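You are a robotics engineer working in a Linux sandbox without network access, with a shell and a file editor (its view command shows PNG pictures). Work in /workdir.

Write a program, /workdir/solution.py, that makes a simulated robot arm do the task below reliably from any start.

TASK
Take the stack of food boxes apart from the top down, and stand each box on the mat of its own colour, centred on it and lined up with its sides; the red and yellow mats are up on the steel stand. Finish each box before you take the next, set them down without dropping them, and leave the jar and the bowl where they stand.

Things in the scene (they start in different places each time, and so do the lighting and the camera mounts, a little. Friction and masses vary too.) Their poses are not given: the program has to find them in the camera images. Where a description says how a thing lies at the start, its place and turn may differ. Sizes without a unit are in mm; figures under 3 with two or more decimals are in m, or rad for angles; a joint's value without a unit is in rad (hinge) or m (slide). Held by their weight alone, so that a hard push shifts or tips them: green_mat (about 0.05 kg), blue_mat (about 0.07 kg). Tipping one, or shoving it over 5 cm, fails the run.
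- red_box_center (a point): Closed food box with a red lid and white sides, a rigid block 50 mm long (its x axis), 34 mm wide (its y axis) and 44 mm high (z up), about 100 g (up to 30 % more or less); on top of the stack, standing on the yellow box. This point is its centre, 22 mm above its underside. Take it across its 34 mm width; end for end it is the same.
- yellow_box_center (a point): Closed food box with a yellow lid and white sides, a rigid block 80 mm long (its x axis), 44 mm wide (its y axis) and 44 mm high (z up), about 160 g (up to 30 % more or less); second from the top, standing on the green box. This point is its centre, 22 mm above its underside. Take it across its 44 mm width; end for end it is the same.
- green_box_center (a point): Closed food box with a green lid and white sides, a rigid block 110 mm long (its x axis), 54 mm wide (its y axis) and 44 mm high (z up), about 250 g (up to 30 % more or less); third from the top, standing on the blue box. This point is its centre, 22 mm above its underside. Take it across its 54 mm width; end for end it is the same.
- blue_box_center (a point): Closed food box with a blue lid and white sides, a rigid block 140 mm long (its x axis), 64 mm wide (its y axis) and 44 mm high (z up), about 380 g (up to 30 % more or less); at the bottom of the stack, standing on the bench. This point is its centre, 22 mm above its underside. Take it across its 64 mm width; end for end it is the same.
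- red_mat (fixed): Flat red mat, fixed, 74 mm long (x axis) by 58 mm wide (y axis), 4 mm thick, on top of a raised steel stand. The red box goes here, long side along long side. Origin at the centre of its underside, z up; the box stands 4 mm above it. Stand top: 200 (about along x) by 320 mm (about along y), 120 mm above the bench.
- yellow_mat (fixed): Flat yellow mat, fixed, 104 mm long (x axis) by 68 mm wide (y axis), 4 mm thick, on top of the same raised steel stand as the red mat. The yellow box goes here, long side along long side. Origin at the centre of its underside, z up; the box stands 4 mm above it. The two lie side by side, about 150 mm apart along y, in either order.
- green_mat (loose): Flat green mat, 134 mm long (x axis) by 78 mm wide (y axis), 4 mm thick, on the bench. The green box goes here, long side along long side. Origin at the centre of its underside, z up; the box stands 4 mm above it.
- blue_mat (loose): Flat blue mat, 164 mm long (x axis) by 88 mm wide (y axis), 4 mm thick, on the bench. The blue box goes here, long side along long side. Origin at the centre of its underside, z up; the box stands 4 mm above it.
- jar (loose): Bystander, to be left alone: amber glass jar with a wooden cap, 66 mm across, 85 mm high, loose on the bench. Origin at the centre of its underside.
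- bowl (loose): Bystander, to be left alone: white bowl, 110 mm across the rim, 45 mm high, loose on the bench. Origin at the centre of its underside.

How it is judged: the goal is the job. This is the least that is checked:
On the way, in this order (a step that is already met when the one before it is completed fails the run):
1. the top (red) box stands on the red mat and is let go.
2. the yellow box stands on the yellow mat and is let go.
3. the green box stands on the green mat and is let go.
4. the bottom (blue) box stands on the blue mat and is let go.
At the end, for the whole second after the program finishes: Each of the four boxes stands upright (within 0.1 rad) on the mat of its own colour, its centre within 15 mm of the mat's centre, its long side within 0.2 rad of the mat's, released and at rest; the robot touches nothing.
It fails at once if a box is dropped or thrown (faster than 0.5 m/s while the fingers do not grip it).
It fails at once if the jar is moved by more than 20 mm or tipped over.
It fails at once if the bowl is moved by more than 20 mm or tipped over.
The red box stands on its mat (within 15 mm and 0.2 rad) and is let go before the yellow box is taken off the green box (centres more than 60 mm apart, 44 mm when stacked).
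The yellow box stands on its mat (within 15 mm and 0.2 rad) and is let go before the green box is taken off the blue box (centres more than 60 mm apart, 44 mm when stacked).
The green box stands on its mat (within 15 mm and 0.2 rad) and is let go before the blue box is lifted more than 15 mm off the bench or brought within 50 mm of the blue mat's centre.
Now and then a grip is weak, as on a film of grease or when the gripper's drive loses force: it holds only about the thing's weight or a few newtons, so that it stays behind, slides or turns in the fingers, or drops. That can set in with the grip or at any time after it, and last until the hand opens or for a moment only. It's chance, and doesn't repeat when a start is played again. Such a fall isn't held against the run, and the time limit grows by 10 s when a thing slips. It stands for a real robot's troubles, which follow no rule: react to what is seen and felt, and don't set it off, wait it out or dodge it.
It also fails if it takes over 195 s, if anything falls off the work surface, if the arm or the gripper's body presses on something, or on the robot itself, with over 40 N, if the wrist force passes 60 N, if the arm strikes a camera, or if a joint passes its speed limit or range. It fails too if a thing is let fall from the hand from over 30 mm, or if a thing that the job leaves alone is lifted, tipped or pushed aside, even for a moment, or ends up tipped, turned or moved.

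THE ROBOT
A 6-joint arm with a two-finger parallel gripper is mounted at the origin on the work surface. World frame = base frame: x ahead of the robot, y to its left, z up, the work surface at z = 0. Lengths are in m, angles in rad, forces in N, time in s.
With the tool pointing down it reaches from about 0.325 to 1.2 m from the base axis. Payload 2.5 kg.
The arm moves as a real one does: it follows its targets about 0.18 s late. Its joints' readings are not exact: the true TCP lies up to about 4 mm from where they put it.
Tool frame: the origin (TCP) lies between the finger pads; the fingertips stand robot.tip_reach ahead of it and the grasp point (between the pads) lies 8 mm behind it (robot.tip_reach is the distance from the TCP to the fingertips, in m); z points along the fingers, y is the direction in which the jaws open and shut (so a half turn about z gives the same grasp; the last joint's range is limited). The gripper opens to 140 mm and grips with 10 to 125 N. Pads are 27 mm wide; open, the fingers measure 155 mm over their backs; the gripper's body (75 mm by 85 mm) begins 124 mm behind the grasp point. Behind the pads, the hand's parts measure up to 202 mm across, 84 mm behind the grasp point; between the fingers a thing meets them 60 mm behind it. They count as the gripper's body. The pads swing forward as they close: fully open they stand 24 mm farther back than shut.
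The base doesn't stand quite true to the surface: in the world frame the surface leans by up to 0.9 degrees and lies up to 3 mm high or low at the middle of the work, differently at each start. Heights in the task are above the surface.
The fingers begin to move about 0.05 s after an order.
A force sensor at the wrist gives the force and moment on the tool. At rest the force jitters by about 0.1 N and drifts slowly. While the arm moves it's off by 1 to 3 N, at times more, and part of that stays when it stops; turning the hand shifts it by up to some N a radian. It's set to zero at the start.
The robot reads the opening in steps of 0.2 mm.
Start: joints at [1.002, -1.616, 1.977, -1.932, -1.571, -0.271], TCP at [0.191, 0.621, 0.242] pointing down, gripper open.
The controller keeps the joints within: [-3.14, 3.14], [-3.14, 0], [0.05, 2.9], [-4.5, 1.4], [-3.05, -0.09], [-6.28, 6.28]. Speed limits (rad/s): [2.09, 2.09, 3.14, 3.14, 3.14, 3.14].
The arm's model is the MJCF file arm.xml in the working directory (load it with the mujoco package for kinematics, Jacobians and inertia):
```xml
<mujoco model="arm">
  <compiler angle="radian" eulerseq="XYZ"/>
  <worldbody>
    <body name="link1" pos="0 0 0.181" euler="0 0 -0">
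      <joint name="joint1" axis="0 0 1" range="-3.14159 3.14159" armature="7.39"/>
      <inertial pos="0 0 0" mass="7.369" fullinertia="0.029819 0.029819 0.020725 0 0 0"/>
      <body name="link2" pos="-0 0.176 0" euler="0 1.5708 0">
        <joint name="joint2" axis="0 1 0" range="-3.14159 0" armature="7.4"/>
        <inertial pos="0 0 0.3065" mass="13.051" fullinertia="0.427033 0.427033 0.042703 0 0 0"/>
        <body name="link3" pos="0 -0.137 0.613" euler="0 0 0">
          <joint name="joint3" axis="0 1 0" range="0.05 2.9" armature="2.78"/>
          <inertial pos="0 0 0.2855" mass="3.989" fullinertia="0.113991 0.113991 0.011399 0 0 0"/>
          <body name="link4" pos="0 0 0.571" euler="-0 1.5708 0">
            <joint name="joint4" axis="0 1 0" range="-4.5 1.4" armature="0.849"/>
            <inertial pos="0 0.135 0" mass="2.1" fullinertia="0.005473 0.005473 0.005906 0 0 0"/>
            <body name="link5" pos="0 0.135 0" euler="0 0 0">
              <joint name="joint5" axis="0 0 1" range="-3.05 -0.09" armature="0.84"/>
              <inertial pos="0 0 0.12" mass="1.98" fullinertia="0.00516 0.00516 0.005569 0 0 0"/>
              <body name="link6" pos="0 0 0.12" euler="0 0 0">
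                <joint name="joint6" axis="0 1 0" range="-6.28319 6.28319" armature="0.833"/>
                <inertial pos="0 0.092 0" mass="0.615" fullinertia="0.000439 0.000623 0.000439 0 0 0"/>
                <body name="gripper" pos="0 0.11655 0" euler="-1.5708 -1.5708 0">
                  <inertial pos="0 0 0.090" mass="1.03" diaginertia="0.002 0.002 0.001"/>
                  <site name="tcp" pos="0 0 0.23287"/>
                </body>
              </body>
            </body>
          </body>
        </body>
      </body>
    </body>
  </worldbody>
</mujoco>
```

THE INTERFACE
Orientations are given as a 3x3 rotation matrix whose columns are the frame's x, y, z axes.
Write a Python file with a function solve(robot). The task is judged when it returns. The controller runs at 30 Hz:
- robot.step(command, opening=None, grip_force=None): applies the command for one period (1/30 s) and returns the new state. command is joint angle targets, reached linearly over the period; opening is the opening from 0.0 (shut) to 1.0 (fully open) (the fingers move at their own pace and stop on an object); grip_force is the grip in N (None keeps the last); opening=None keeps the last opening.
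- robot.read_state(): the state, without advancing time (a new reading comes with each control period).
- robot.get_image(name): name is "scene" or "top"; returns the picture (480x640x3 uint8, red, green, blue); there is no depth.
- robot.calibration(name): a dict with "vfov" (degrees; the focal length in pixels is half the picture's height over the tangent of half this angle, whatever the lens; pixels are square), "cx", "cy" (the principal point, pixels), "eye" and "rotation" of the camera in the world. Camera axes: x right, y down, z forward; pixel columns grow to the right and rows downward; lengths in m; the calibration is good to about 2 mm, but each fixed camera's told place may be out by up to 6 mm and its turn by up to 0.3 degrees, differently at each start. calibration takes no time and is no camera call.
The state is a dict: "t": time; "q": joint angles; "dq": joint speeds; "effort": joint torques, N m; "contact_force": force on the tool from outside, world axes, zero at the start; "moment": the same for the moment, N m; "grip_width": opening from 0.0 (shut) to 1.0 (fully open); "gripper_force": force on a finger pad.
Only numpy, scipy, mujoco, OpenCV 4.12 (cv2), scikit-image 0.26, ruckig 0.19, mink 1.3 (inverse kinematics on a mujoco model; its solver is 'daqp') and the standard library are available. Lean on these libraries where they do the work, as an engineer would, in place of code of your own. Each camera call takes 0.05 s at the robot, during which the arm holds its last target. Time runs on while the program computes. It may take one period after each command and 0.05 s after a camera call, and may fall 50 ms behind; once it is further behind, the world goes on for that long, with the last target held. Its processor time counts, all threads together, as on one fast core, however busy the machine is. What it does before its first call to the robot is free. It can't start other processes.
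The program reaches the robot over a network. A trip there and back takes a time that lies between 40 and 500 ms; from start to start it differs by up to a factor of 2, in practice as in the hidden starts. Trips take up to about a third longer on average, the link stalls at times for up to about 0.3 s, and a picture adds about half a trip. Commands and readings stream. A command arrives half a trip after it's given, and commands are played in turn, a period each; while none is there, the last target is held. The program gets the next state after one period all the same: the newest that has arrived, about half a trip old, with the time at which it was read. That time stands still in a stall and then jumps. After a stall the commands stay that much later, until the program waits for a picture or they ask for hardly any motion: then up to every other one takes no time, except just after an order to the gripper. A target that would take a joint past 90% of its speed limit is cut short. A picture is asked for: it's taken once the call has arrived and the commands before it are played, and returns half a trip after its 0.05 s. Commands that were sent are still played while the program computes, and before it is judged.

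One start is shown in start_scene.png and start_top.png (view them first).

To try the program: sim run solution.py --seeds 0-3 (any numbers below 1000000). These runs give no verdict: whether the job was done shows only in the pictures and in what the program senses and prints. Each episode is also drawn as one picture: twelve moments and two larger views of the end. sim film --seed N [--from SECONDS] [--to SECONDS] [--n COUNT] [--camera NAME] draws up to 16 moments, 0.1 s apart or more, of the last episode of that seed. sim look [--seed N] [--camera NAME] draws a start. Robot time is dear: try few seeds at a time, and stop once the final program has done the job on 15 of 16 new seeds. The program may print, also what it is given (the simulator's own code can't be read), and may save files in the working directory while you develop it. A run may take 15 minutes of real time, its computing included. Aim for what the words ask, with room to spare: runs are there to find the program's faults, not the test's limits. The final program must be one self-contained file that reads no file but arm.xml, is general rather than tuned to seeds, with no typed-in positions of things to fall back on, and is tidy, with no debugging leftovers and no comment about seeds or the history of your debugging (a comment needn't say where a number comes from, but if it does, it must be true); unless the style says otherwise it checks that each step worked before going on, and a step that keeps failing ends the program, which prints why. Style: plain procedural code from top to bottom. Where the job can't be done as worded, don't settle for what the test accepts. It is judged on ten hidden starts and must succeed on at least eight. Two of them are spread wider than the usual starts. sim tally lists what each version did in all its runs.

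View /workdir/start_scene.png

View /workdir/start_top.png

```bash
cd /workdir; ls -la; cat arm.xml; sim --help; sim run --help; sim look --help; sim film --help; nproc
```

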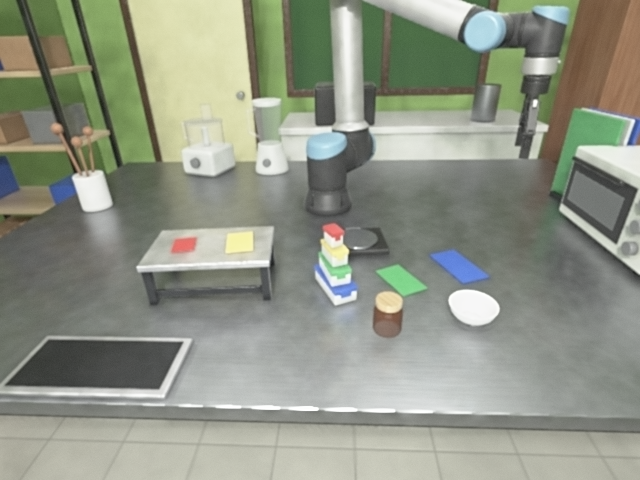

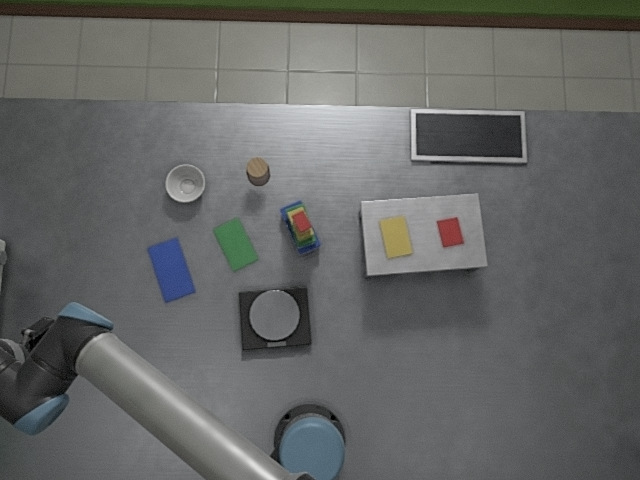

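```text
total 772
drwxr-xr-x  3 agent agent   4096 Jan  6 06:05 .
drwxr-xr-x 23 root  root    4096 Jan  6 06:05 ..
-rw-r--r--  1 agent agent   1916 Jan  1  1970 arm.xml
drwxr-xr-x  2 agent agent   4096 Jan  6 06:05 pics
-rw-r--r--  1 agent agent 376513 Jan  1  1970 start_scene.png
-rw-r--r--  1 agent agent 393954 Jan  1  1970 start_top.png
<mujoco model="arm">
  <compiler angle="radian" eulerseq="XYZ"/>
  <worldbody>
    <body name="link1" pos="0 0 0.181" euler="0 0 -0">
      <joint name="joint1" axis="0 0 1" range="-3.14159 3.14159" armature="7.39"/>
      <inertial pos="0 0 0" mass="7.369" fullinertia="0.029819 0.029819 0.020725 0 0 0"/>
      <body name="link2" pos="-0 0.176 0" euler="0 1.5708 0">
        <joint name="joint2" axis="0 1 0" range="-3.14159 0" armature="7.4"/>
        <inertial pos="0 0 0.3065" mass="13.051" fullinertia="0.427033 0.427033 0.042703 0 0 0"/>
        <body name="link3" pos="0 -0.137 0.613" euler="0 0 0">
          <joint name="joint3" axis="0 1 0" range="0.05 2.9" armature="2.78"/>
          <inertial pos="0 0 0.2855" mass="3.989" fullinertia="0.113991 0.113991 0.011399 0 0 0"/>
          <body name="link4" pos="0 0 0.571" euler="-0 1.5708 0">
            <joint name="joint4" axis="0 1 0" range="-4.5 1.4" armature="0.849"/>
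            <inertial pos="0 0.135 0" mass="2.1" fullinertia="0.005473 0.005473 0.005906 0 0 0"/>
            <body name="link5" pos="0 0.135 0" euler="0 0 0">
              <joint name="joint5" axis="0 0 1" range="-3.05 -0.09" armature="0.84"/>
              <inertial pos="0 0 0.12" mass="1.98" fullinertia="0.00516 0.00516 0.005569 0 0 0"/>
              <body name="link6" pos="0 0 0.12" euler="0 0 0">
                <joint name="joint6" axis="0 1 0" range="-6.28319 6.28319" armature="0.833"/>
                <inertial pos="0 0.092 0" mass="0.615" fullinertia="0.000439 0.000623 0.000439 0 0 0"/>
                <body name="gripper" pos="0 0.11655 0" euler="-1.5708 -1.5708 0">
                  <inertial pos="0 0 0.090" mass="1.03" diaginertia="0.002 0.002 0.001"/>
                  <site name="tcp" pos="0 0 0.23287"/>
                </body>
              </body>
            </body>
          </body>
        </body>
      </body>
    </body>
  </worldbody>
</mujoco>usage: sim [-h] {run,look,film,tally} ...

positional arguments:
  {run,look,film,tally}

options:
  -h, --help            show this help message and exit
usage: sim run [-h] [--seeds SEEDS] [--film] program

positional arguments:
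  program

options:
  -h, --help     show this help message and exit
  --seeds SEEDS
  --film
usage: sim look [-h] [--seed SEED] [--camera CAMERA]

options:
  -h, --help       show this help message and exit
  --seed SEED
  --camera CAMERA
usage: sim film [-h] [--seed SEED] [--from START] [--to STOP] [--n N]
                [--camera CAMERA]

options:
  -h, --help       show this help message and exit
  --seed SEED
  --from START
  --to STOP
  --n N
  --camera CAMERA
4
```

```bash
cd /workdir; for s in 0 1 2 3 4 5 6 7; do sim look --seed $s --camera top; sim look --seed $s --camera scene; done; ls pics
```

```text
picture: /workdir/pics/look_1.png
picture: /workdir/pics/look_2.png
picture: /workdir/pics/look_3.png
picture: /workdir/pics/look_4.png
picture: /workdir/pics/look_5.png
picture: /workdir/pics/look_6.png
picture: /workdir/pics/look_7.png
picture: /workdir/pics/look_8.png
picture: /workdir/pics/look_9.png
picture: /workdir/pics/look_10.png
picture: /workdir/pics/look_11.png
picture: /workdir/pics/look_12.png
picture: /workdir/pics/look_13.png
picture: /workdir/pics/look_14.png
picture: /workdir/pics/look_15.png
picture: /workdir/pics/look_16.png
look_1.png
look_10.png
look_11.png
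look_12.png
look_13.png
look_14.png
look_15.png
look_16.png
look_2.png
look_3.png
look_4.png
look_5.png
look_6.png
look_7.png
look_8.png
look_9.png
```

```bash
cd /workdir; python3 -c "
import cv2,numpy as np
L=[cv2.imread(f'pics/look_{i}.png') for i in range(1,17)]
print(L[0].shape)
for k in range(2):
  T=L[k::2]
  cv2.imwrite(f'm{k}.png',np.vstack([np.hstack(T[i:i+2]) for i in range(0,8,2)]))
"
```

View /workdir/m0.png

View /workdir/m1.png

```text
(480, 640, 3)
```

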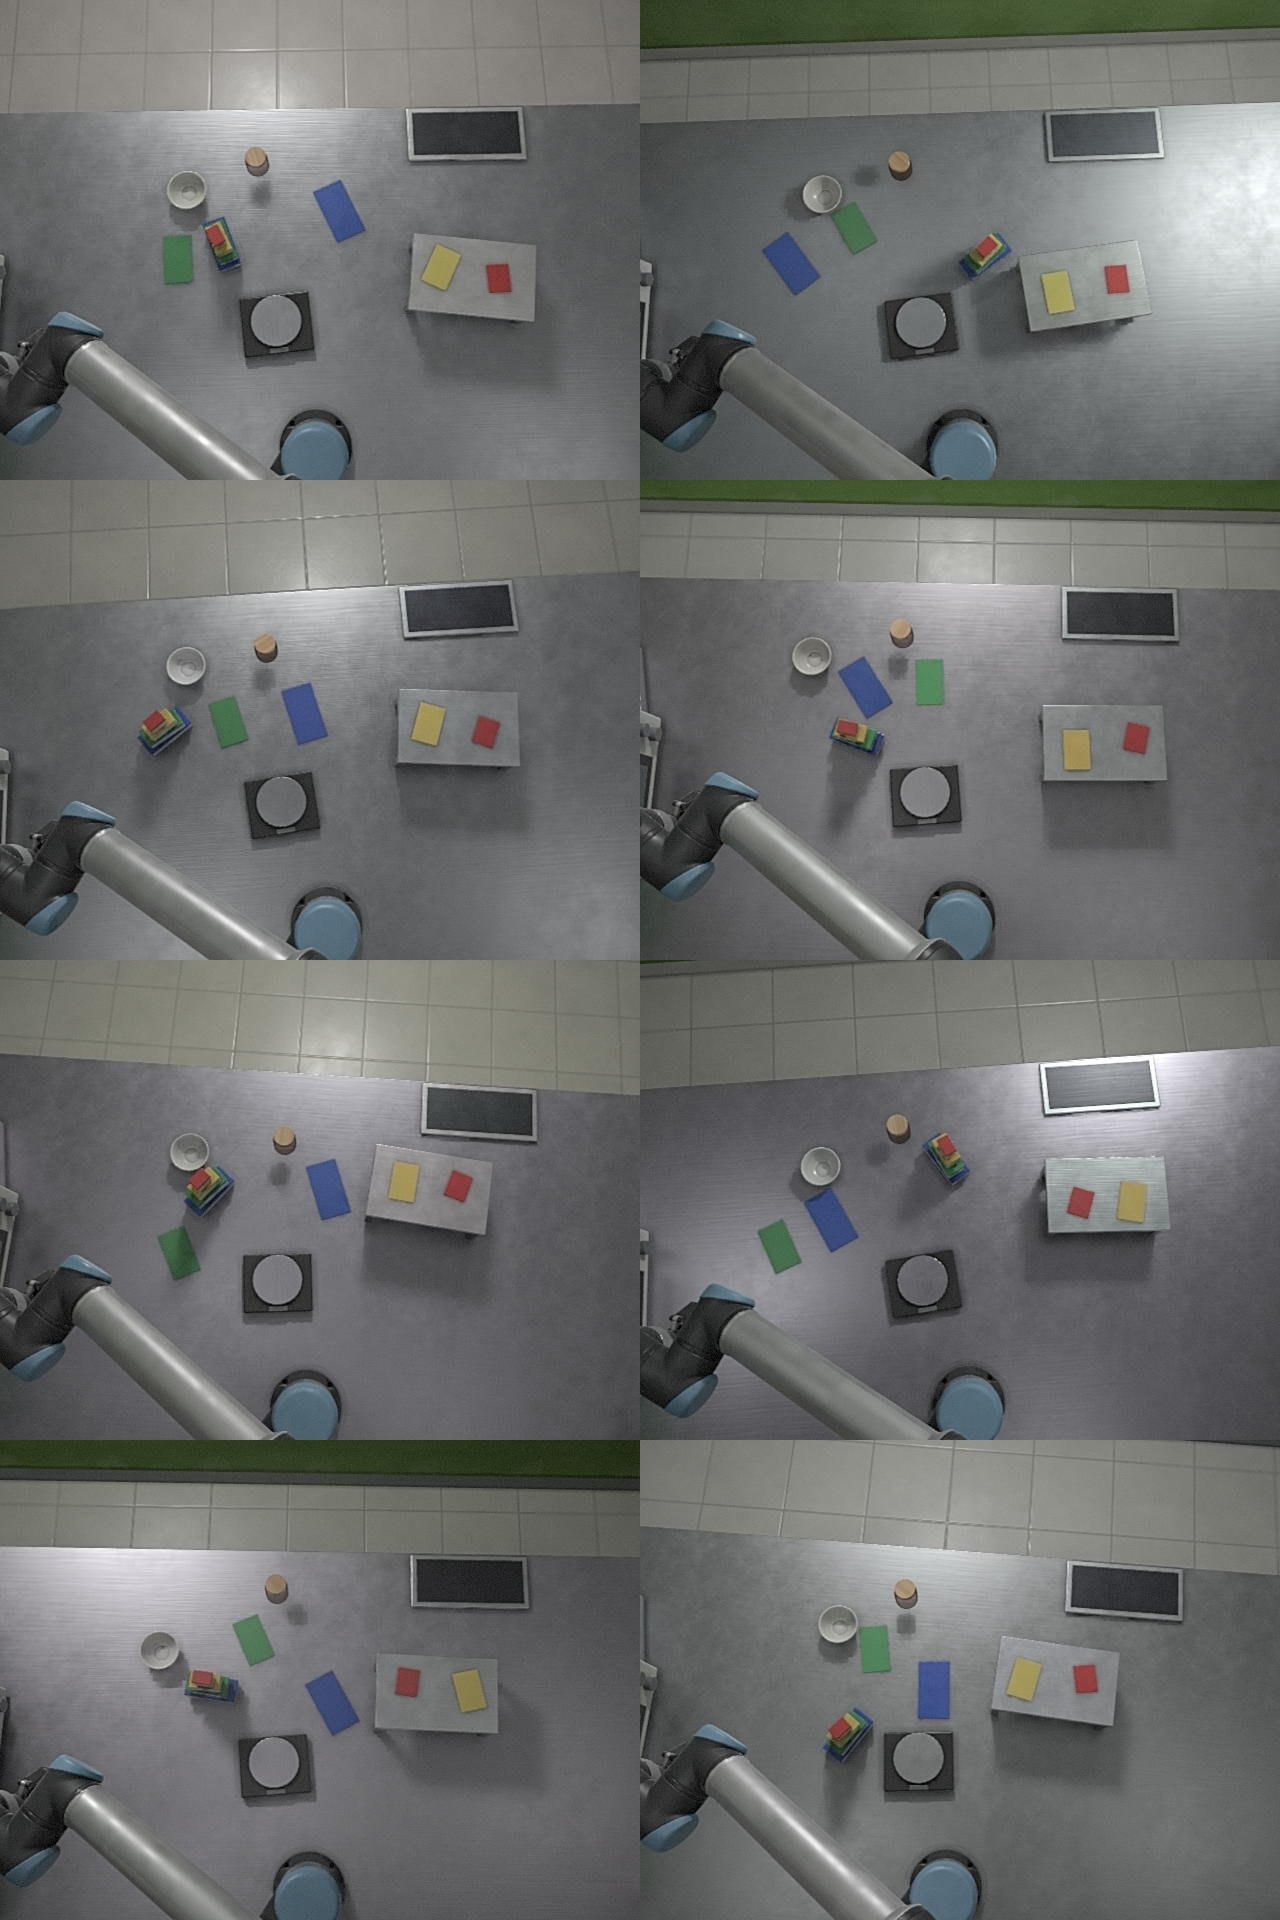

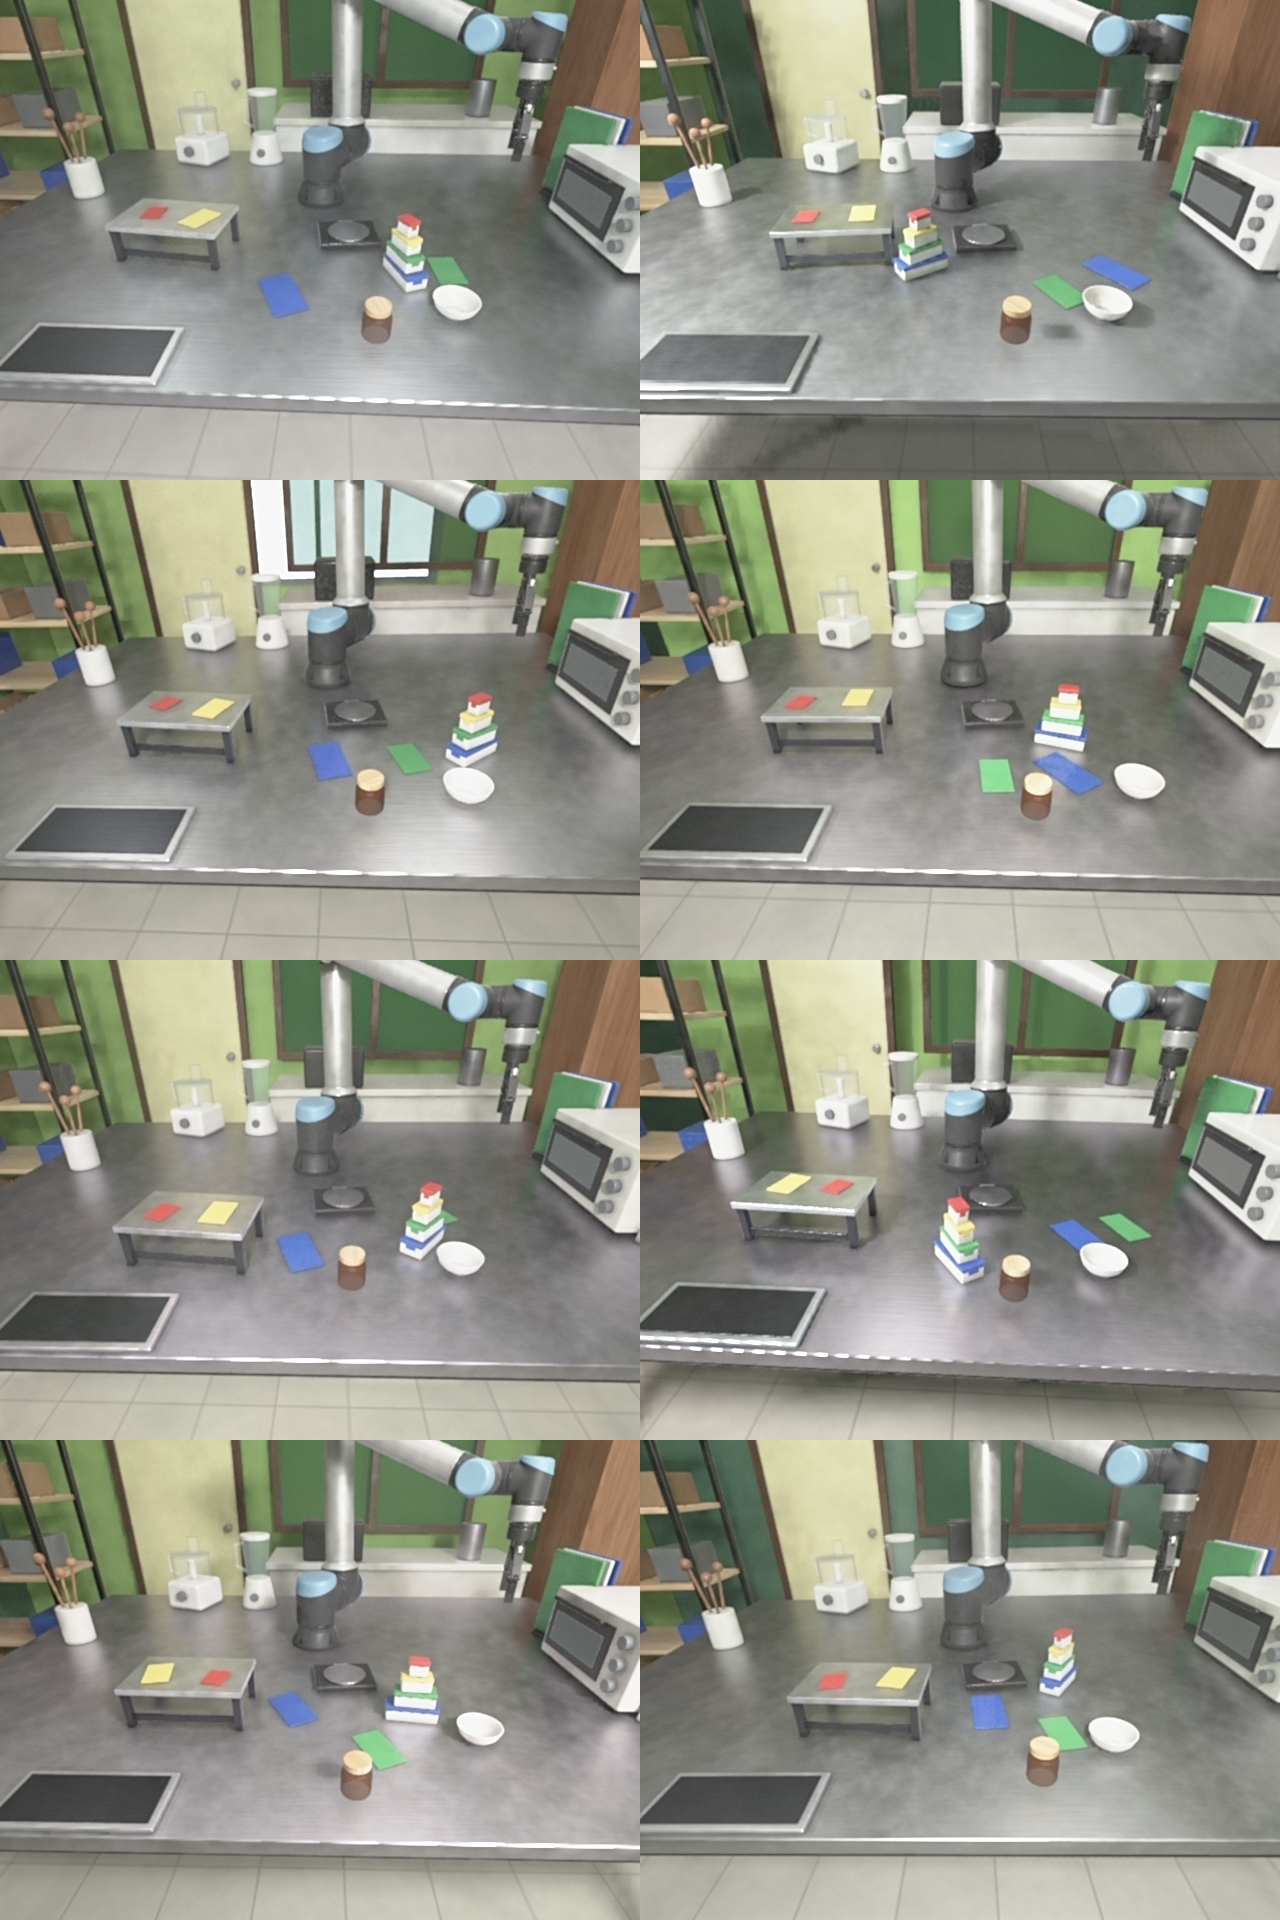

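```bash
cd /workdir; mkdir -p data; cat > probe.py <<'E'
import numpy as np, pickle, time, os
def solve(robot):
    print([a for a in dir(robot) if not a.startswith('_')], robot.tip_reach)
    s=robot.read_state(); print(s)
    d={}
    for n in ('top','scene'):
        d[n]=[robot.get_image(n) for _ in range(2)]; d['c'+n]=robot.calibration(n); print(d['c'+n], robot.read_state()['t'])
    k=len(os.listdir('data'))
    pickle.dump(d,open(f'data/p_{time.time_ns()}.pkl','wb'))
    q=np.array(s['q'])
    L=[]
    for i in range(45):
        s=robot.step(q,opening=0.0,grip_force=40); L.append((round(s['t'],2),round(s['grip_width'],3),round(s['gripper_force'],1)))
    print(L)
E
sim run probe.py --seeds 0-3; ls data pics
```

```text
seed 0: ran (4.16 s)
  peaks (forces smoothed over 0.04 s; joint_speed as a share of its limit): {'wrist_N': 0.34, 'joint_speed': 0.0}
  printed:
    ['Unreachable', 'calibration', 'get_image', 'read_state', 'step', 'tip_reach'] 0.011
    {'t': 0.0, 'q': array([ 1.00199737, -1.61630127,  1.97740496, -1.93189906, -1.57080045,
           -0.27100682]), 'dq': array([ 1.36843740e-03, -6.70944527e-04, -3.02569203e-03, -6.51219645e-04,
           -2.01462535e-03, -4.78039184e-05]), 'effort': array([ 4.54961042e-02, -4.08398299e+01, -4.45326360e+01, -4.27176985e+00,
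           -2.26234218e-02,  1.13665094e-02]), 'contact_force': array([0., 0., 0.]), 'moment': array([-7.47873384e-05, -1.05228174e-03,  6.36536170e-04]), 'gripper_force': 0.0, 'grip_width': 1.0003499999999999}
    {'vfov': 41.02989975616005, 'cx': 312.0520764197719, 'cy': 235.70674390914712, 'eye': array([ 0.18871879, -0.0107005 ,  1.76631468]), 'rotation': array([[-0.01943244, -0.97729104,  0.21100853],
           [-0.99975545,  0.02122175,  0.00621841],
           [-0.01055516, -0.2108361 , -0.97746444]])} 0.55
    {'vfov': 63.94669965647729, 'cx': 319.1831872984703, 'cy': 242.06468515569057, 'eye': array([1.43025009, 0.0428107 , 0.61312623]), 'rotation': array([[-0.03933889,  0.48819908, -0.87184523],
           [ 0.99911073,  0.0324662 , -0.02690149],
           [ 0.01517222, -0.8721282 , -0.48904213]])} 1.1667
    [(1.18, 1.0, 0.0), (1.21, 1.0, 0.0), (1.24, 1.0, 0.0), (1.27, 1.0, 0.0), (1.3, 1.0, 0.0), (1.35, 1.0, 0.0), (1.38, 0.994, 0.0), (1.4, 0.971, 0.0), (1.43, 0.915, 0.0), (1.47, 0.856, 0.0), (1.53, 0.736, 0.0), (1.54, 0.721, 0.0), (1.57, 0.676, 0.0), (1.6, 0.617, 0.0), (1.63, 0.558, 0.0), (1.67, 0.498, 0.0), (1.72, 0.409, 0.0), (1.75, 0.35, 0.0), (1.8, 0.261, 0.0), (1.83, 0.201, 0.0), (1.87, 0.14, 0.0), (1.9, 0.081, 0.0), (1.91, 0.066, 0.0), (1.93, 0.022, 0.0), (1.97, 0.003, 0.0), (2.02, 0.0, 0.0), (2.05, 0.0, 0.0), (2.09, 0.0, 0.0), (2.12, 0.0, 0.0), (2.15, 0.0, 0.0), (2.18, 0.0, 0.0), (2.23, 0.0, 0.0), (2.27, 0.0, 0.0), (2.27, 0.0, 0.0), (2.3, 0.0, 0.0), (2.33, 0.0, 0.0), (2.39, 0.0, 0.0), (2.42, 0.0, 0.0), (2.43, 0.0, 0.0), (2.47, 0.0, 0.0), (2.52, 0.0, 0.0), (2.55, 0.0, 0.0), (2.58, 0.0, 0.0), (2.62, 0.0, 0.0), (2.65, 0.0, 0.0)]
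seed 1: ran (3.69 s)
  peaks (forces smoothed over 0.04 s; joint_speed as a share of its limit): {'wrist_N': 0.34, 'joint_speed': 0.0}
  printed:
    ['Unreachable', 'calibration', 'get_image', 'read_state', 'step', 'tip_reach'] 0.011
    {'t': 0.0, 'q': array([ 1.00200058, -1.61629829,  1.97740037, -1.93190224, -1.57079955,
           -0.27099833]), 'dq': array([-0.0004126 ,  0.00050085, -0.00209154, -0.00020234,  0.00337346,
            0.00232572]), 'effort': array([-6.39939237e-01, -3.97328704e+01, -4.47710686e+01, -4.30114144e+00,
           -3.64199302e-03,  2.60316129e-02]), 'contact_force': array([0., 0., 0.]), 'moment': array([0.01219654, 0.00813056, 0.00459579]), 'gripper_force': 0.0, 'grip_width': 1.0003499999999999}
    {'vfov': 41.02989975616005, 'cx': 312.0520764197719, 'cy': 235.70674390914712, 'eye': array([0.19295636, 0.01608811, 1.78903055]), 'rotation': array([[-0.03362737, -0.9783769 ,  0.20407805],
           [-0.99939967,  0.03462104,  0.00129973],
           [-0.00833702, -0.20391183, -0.97895376]])} 0.3333
    {'vfov': 63.94669965647729, 'cx': 319.1831872984703, 'cy': 242.06468515569057, 'eye': array([1.43990645, 0.02698026, 0.56072553]), 'rotation': array([[-0.00660291,  0.45415877, -0.8908963 ],
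           [ 0.99994692,  0.01004501, -0.00229042],
           [ 0.00790885, -0.89086414, -0.45420099]])} 0.7917
    [(0.81, 1.0, 0.0), (0.84, 1.0, 0.0), (0.88, 1.0, 0.0), (0.92, 1.0, 0.0), (0.95, 1.0, 0.0), (0.98, 0.957, 0.0), (1.01, 0.915, 0.0), (1.05, 0.841, 0.0), (1.07, 0.796, 0.0), (1.1, 0.751, 0.0), (1.16, 0.647, 0.0), (1.18, 0.602, 0.0), (1.21, 0.558, 0.0), (1.24, 0.498, 0.0), (1.27, 0.439, 0.0), (1.32, 0.364, 0.0), (1.35, 0.305, 0.0), (1.39, 0.231, 0.0), (1.43, 0.17, 0.0), (1.43, 0.155, 0.0), (1.47, 0.096, 0.0), (1.48, 0.066, 0.0), (1.55, 0.001, 0.0), (1.58, 0.0, 0.0), (1.62, 0.0, 0.0), (1.65, 0.0, 0.0), (1.68, 0.0, 0.0), (1.72, 0.0, 0.0), (1.75, 0.0, 0.0), (1.78, 0.0, 0.0), (1.82, 0.0, 0.0), (1.86, 0.0, 0.0), (1.88, 0.0, 0.0), (1.92, 0.0, 0.0), (1.95, 0.0, 0.0), (1.98, 0.0, 0.0), (2.01, 0.0, 0.0), (2.05, 0.0, 0.0), (2.08, 0.0, 0.0), (2.12, 0.0, 0.0), (2.16, 0.0, 0.0), (2.19, 0.0, 0.0), (2.22, 0.0, 0.0), (2.25, 0.0, 0.0), (2.28, 0.0, 0.0)]
seed 2: ran (3.68 s)
  peaks (forces smoothed over 0.04 s; joint_speed as a share of its limit): {'wrist_N': 0.34, 'joint_speed': 0.0}
  printed:
    ['Unreachable', 'calibration', 'get_image', 'read_state', 'step', 'tip_reach'] 0.011
    {'t': 0.0, 'q': array([ 1.00200497, -1.61629828,  1.97740248, -1.93189943, -1.570803  ,
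           -0.27099585]), 'dq': array([-0.00080559, -0.00117312,  0.0016215 ,  0.00099023,  0.00182803,
           -0.00163225]), 'effort': array([ 2.12321664e-01, -4.11647768e+01, -4.44746138e+01, -4.26444705e+00,
           -1.69744878e-02, -2.02278097e-02]), 'contact_force': array([0., 0., 0.]), 'moment': array([-0.00018723,  0.00177189,  0.00133617]), 'gripper_force': 0.0, 'grip_width': 1.0003499999999999}
    {'vfov': 41.02989975616005, 'cx': 312.0520764197719, 'cy': 235.70674390914712, 'eye': array([0.17745953, 0.01295125, 1.78860801]), 'rotation': array([[-0.0655857 , -0.97392825,  0.21716877],
           [-0.99781509,  0.06575053, -0.00647468],
           [-0.00797309, -0.21711892, -0.9761126 ]])} 0.4167
    {'vfov': 63.94669965647729, 'cx': 319.1831872984703, 'cy': 242.06468515569057, 'eye': array([1.44781507, 0.04787063, 0.59838327]), 'rotation': array([[-0.04720449,  0.4841166 , -0.87372928],
           [ 0.99883283,  0.01391624, -0.04625267],
           [-0.01023266, -0.87489283, -0.48420846]])} 0.7667
    [(0.81, 1.0, 0.0), (0.83, 1.0, 0.0), (0.86, 1.0, 0.0), (0.91, 1.0, 0.0), (0.93, 0.983, 0.0), (0.97, 0.915, 0.0), (1.01, 0.856, 0.0), (1.04, 0.796, 0.0), (1.07, 0.736, 0.0), (1.11, 0.676, 0.0), (1.14, 0.617, 0.0), (1.18, 0.558, 0.0), (1.21, 0.498, 0.0), (1.24, 0.439, 0.0), (1.27, 0.394, 0.0), (1.31, 0.32, 0.0), (1.33, 0.275, 0.0), (1.36, 0.231, 0.0), (1.4, 0.155, 0.0), (1.43, 0.096, 0.0), (1.48, 0.022, 0.0), (1.51, 0.003, 0.0), (1.53, 0.0, 0.0), (1.57, 0.0, 0.0), (1.61, 0.0, 0.0), (1.64, 0.0, 0.0), (1.68, 0.0, 0.0), (1.71, 0.0, 0.0), (1.74, 0.0, 0.0), (1.77, 0.0, 0.0), (1.8, 0.0, 0.0), (1.82, 0.0, 0.0), (1.85, 0.0, 0.0), (1.91, 0.0, 0.0), (1.94, 0.0, 0.0), (1.97, 0.0, 0.0), (2.01, 0.0, 0.0), (2.04, 0.0, 0.0), (2.08, 0.0, 0.0), (2.1, 0.0, 0.0), (2.13, 0.0, 0.0), (2.17, 0.0, 0.0), (2.19, 0.0, 0.0), (2.24, 0.0, 0.0), (2.27, 0.0, 0.0)]
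seed 3: ran (4.04 s)
  peaks (forces smoothed over 0.04 s; joint_speed as a share of its limit): {'wrist_N': 0.35, 'joint_speed': 0.0}
  printed:
    ['Unreachable', 'calibration', 'get_image', 'read_state', 'step', 'tip_reach'] 0.011
    {'t': 0.0, 'q': array([ 1.00200179, -1.61629873,  1.97739924, -1.93189966, -1.5707952 ,
           -0.27099993]), 'dq': array([-0.00139322,  0.00117406,  0.0008096 ,  0.00098617, -0.00021794,
           -0.00126836]), 'effort': array([ 7.86019039e-01, -4.13257022e+01, -4.44512517e+01, -4.22934406e+00,
            2.83688246e-02, -4.08150221e-03]), 'contact_force': array([0., 0., 0.]), 'moment': array([-0.00960166,  0.00150388,  0.00731959]), 'gripper_force': 0.0, 'grip_width': 1.0003499999999999}
    {'vfov': 41.02989975616005, 'cx': 312.0520764197719, 'cy': 235.70674390914712, 'eye': array([0.16859772, 0.00705693, 1.78328589]), 'rotation': array([[ 0.02304525, -0.97787782,  0.20790353],
           [-0.9997199 , -0.02142022,  0.01006449],
           [-0.0053885 , -0.20807724, -0.97809755]])} 0.4667
    {'vfov': 63.94669965647729, 'cx': 319.1831872984703, 'cy': 242.06468515569057, 'eye': array([1.43964517, 0.03604392, 0.60870538]), 'rotation': array([[-0.03618158,  0.49705063, -0.86696688],
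           [ 0.99934024,  0.01525377, -0.03296068],
           [-0.00315862, -0.86758746, -0.4972746 ]])} 1.0833
    [(1.12, 1.0, 0.0), (1.14, 1.0, 0.0), (1.18, 1.0, 0.0), (1.2, 1.0, 0.0), (1.23, 1.0, 0.0), (1.26, 1.0, 0.0), (1.32, 0.944, 0.0), (1.34, 0.9, 0.0), (1.38, 0.841, 0.0), (1.41, 0.782, 0.0), (1.44, 0.721, 0.0), (1.48, 0.661, 0.0), (1.49, 0.632, 0.0), (1.52, 0.572, 0.0), (1.57, 0.483, 0.0), (1.61, 0.424, 0.0), (1.64, 0.364, 0.0), (1.68, 0.305, 0.0), (1.71, 0.246, 0.0), (1.74, 0.186, 0.0), (1.77, 0.126, 0.0), (1.81, 0.066, 0.0), (1.83, 0.022, 0.0), (1.87, 0.003, 0.0), (1.91, 0.0, 0.0), (1.94, 0.0, 0.0), (1.95, 0.0, 0.0), (1.98, 0.0, 0.0), (2.02, 0.0, 0.0), (2.05, 0.0, 0.0), (2.11, 0.0, 0.0), (2.14, 0.0, 0.0), (2.16, 0.0, 0.0), (2.19, 0.0, 0.0), (2.24, 0.0, 0.0), (2.27, 0.0, 0.0), (2.32, 0.0, 0.0), (2.34, 0.0, 0.0), (2.38, 0.0, 0.0), (2.41, 0.0, 0.0), (2.44, 0.0, 0.0), (2.48, 0.0, 0.0), (2.51, 0.0, 0.0), (2.54, 0.0, 0.0), (2.56, 0.0, 0.0)]
seed 0 drawn, picture: /workdir/pics/film_4_0.png
seed 1 drawn, picture: /workdir/pics/film_4_1.png
seed 2 drawn, picture: /workdir/pics/film_4_2.png
seed 3 drawn, picture: /workdir/pics/film_4_3.png
4 run
data:
p_1799215565335716475.pkl
p_1799215565474846754.pkl
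p_1799215565531035555.pkl
p_1799215565612524003.pkl

pics:
film_4_0.png
film_4_1.png
film_4_2.png
film_4_3.png
look_1.png
look_10.png
look_11.png
look_12.png
look_13.png
look_14.png
look_15.png
look_16.png
look_2.png
look_3.png
look_4.png
look_5.png
look_6.png
look_7.png
look_8.png
look_9.png
```

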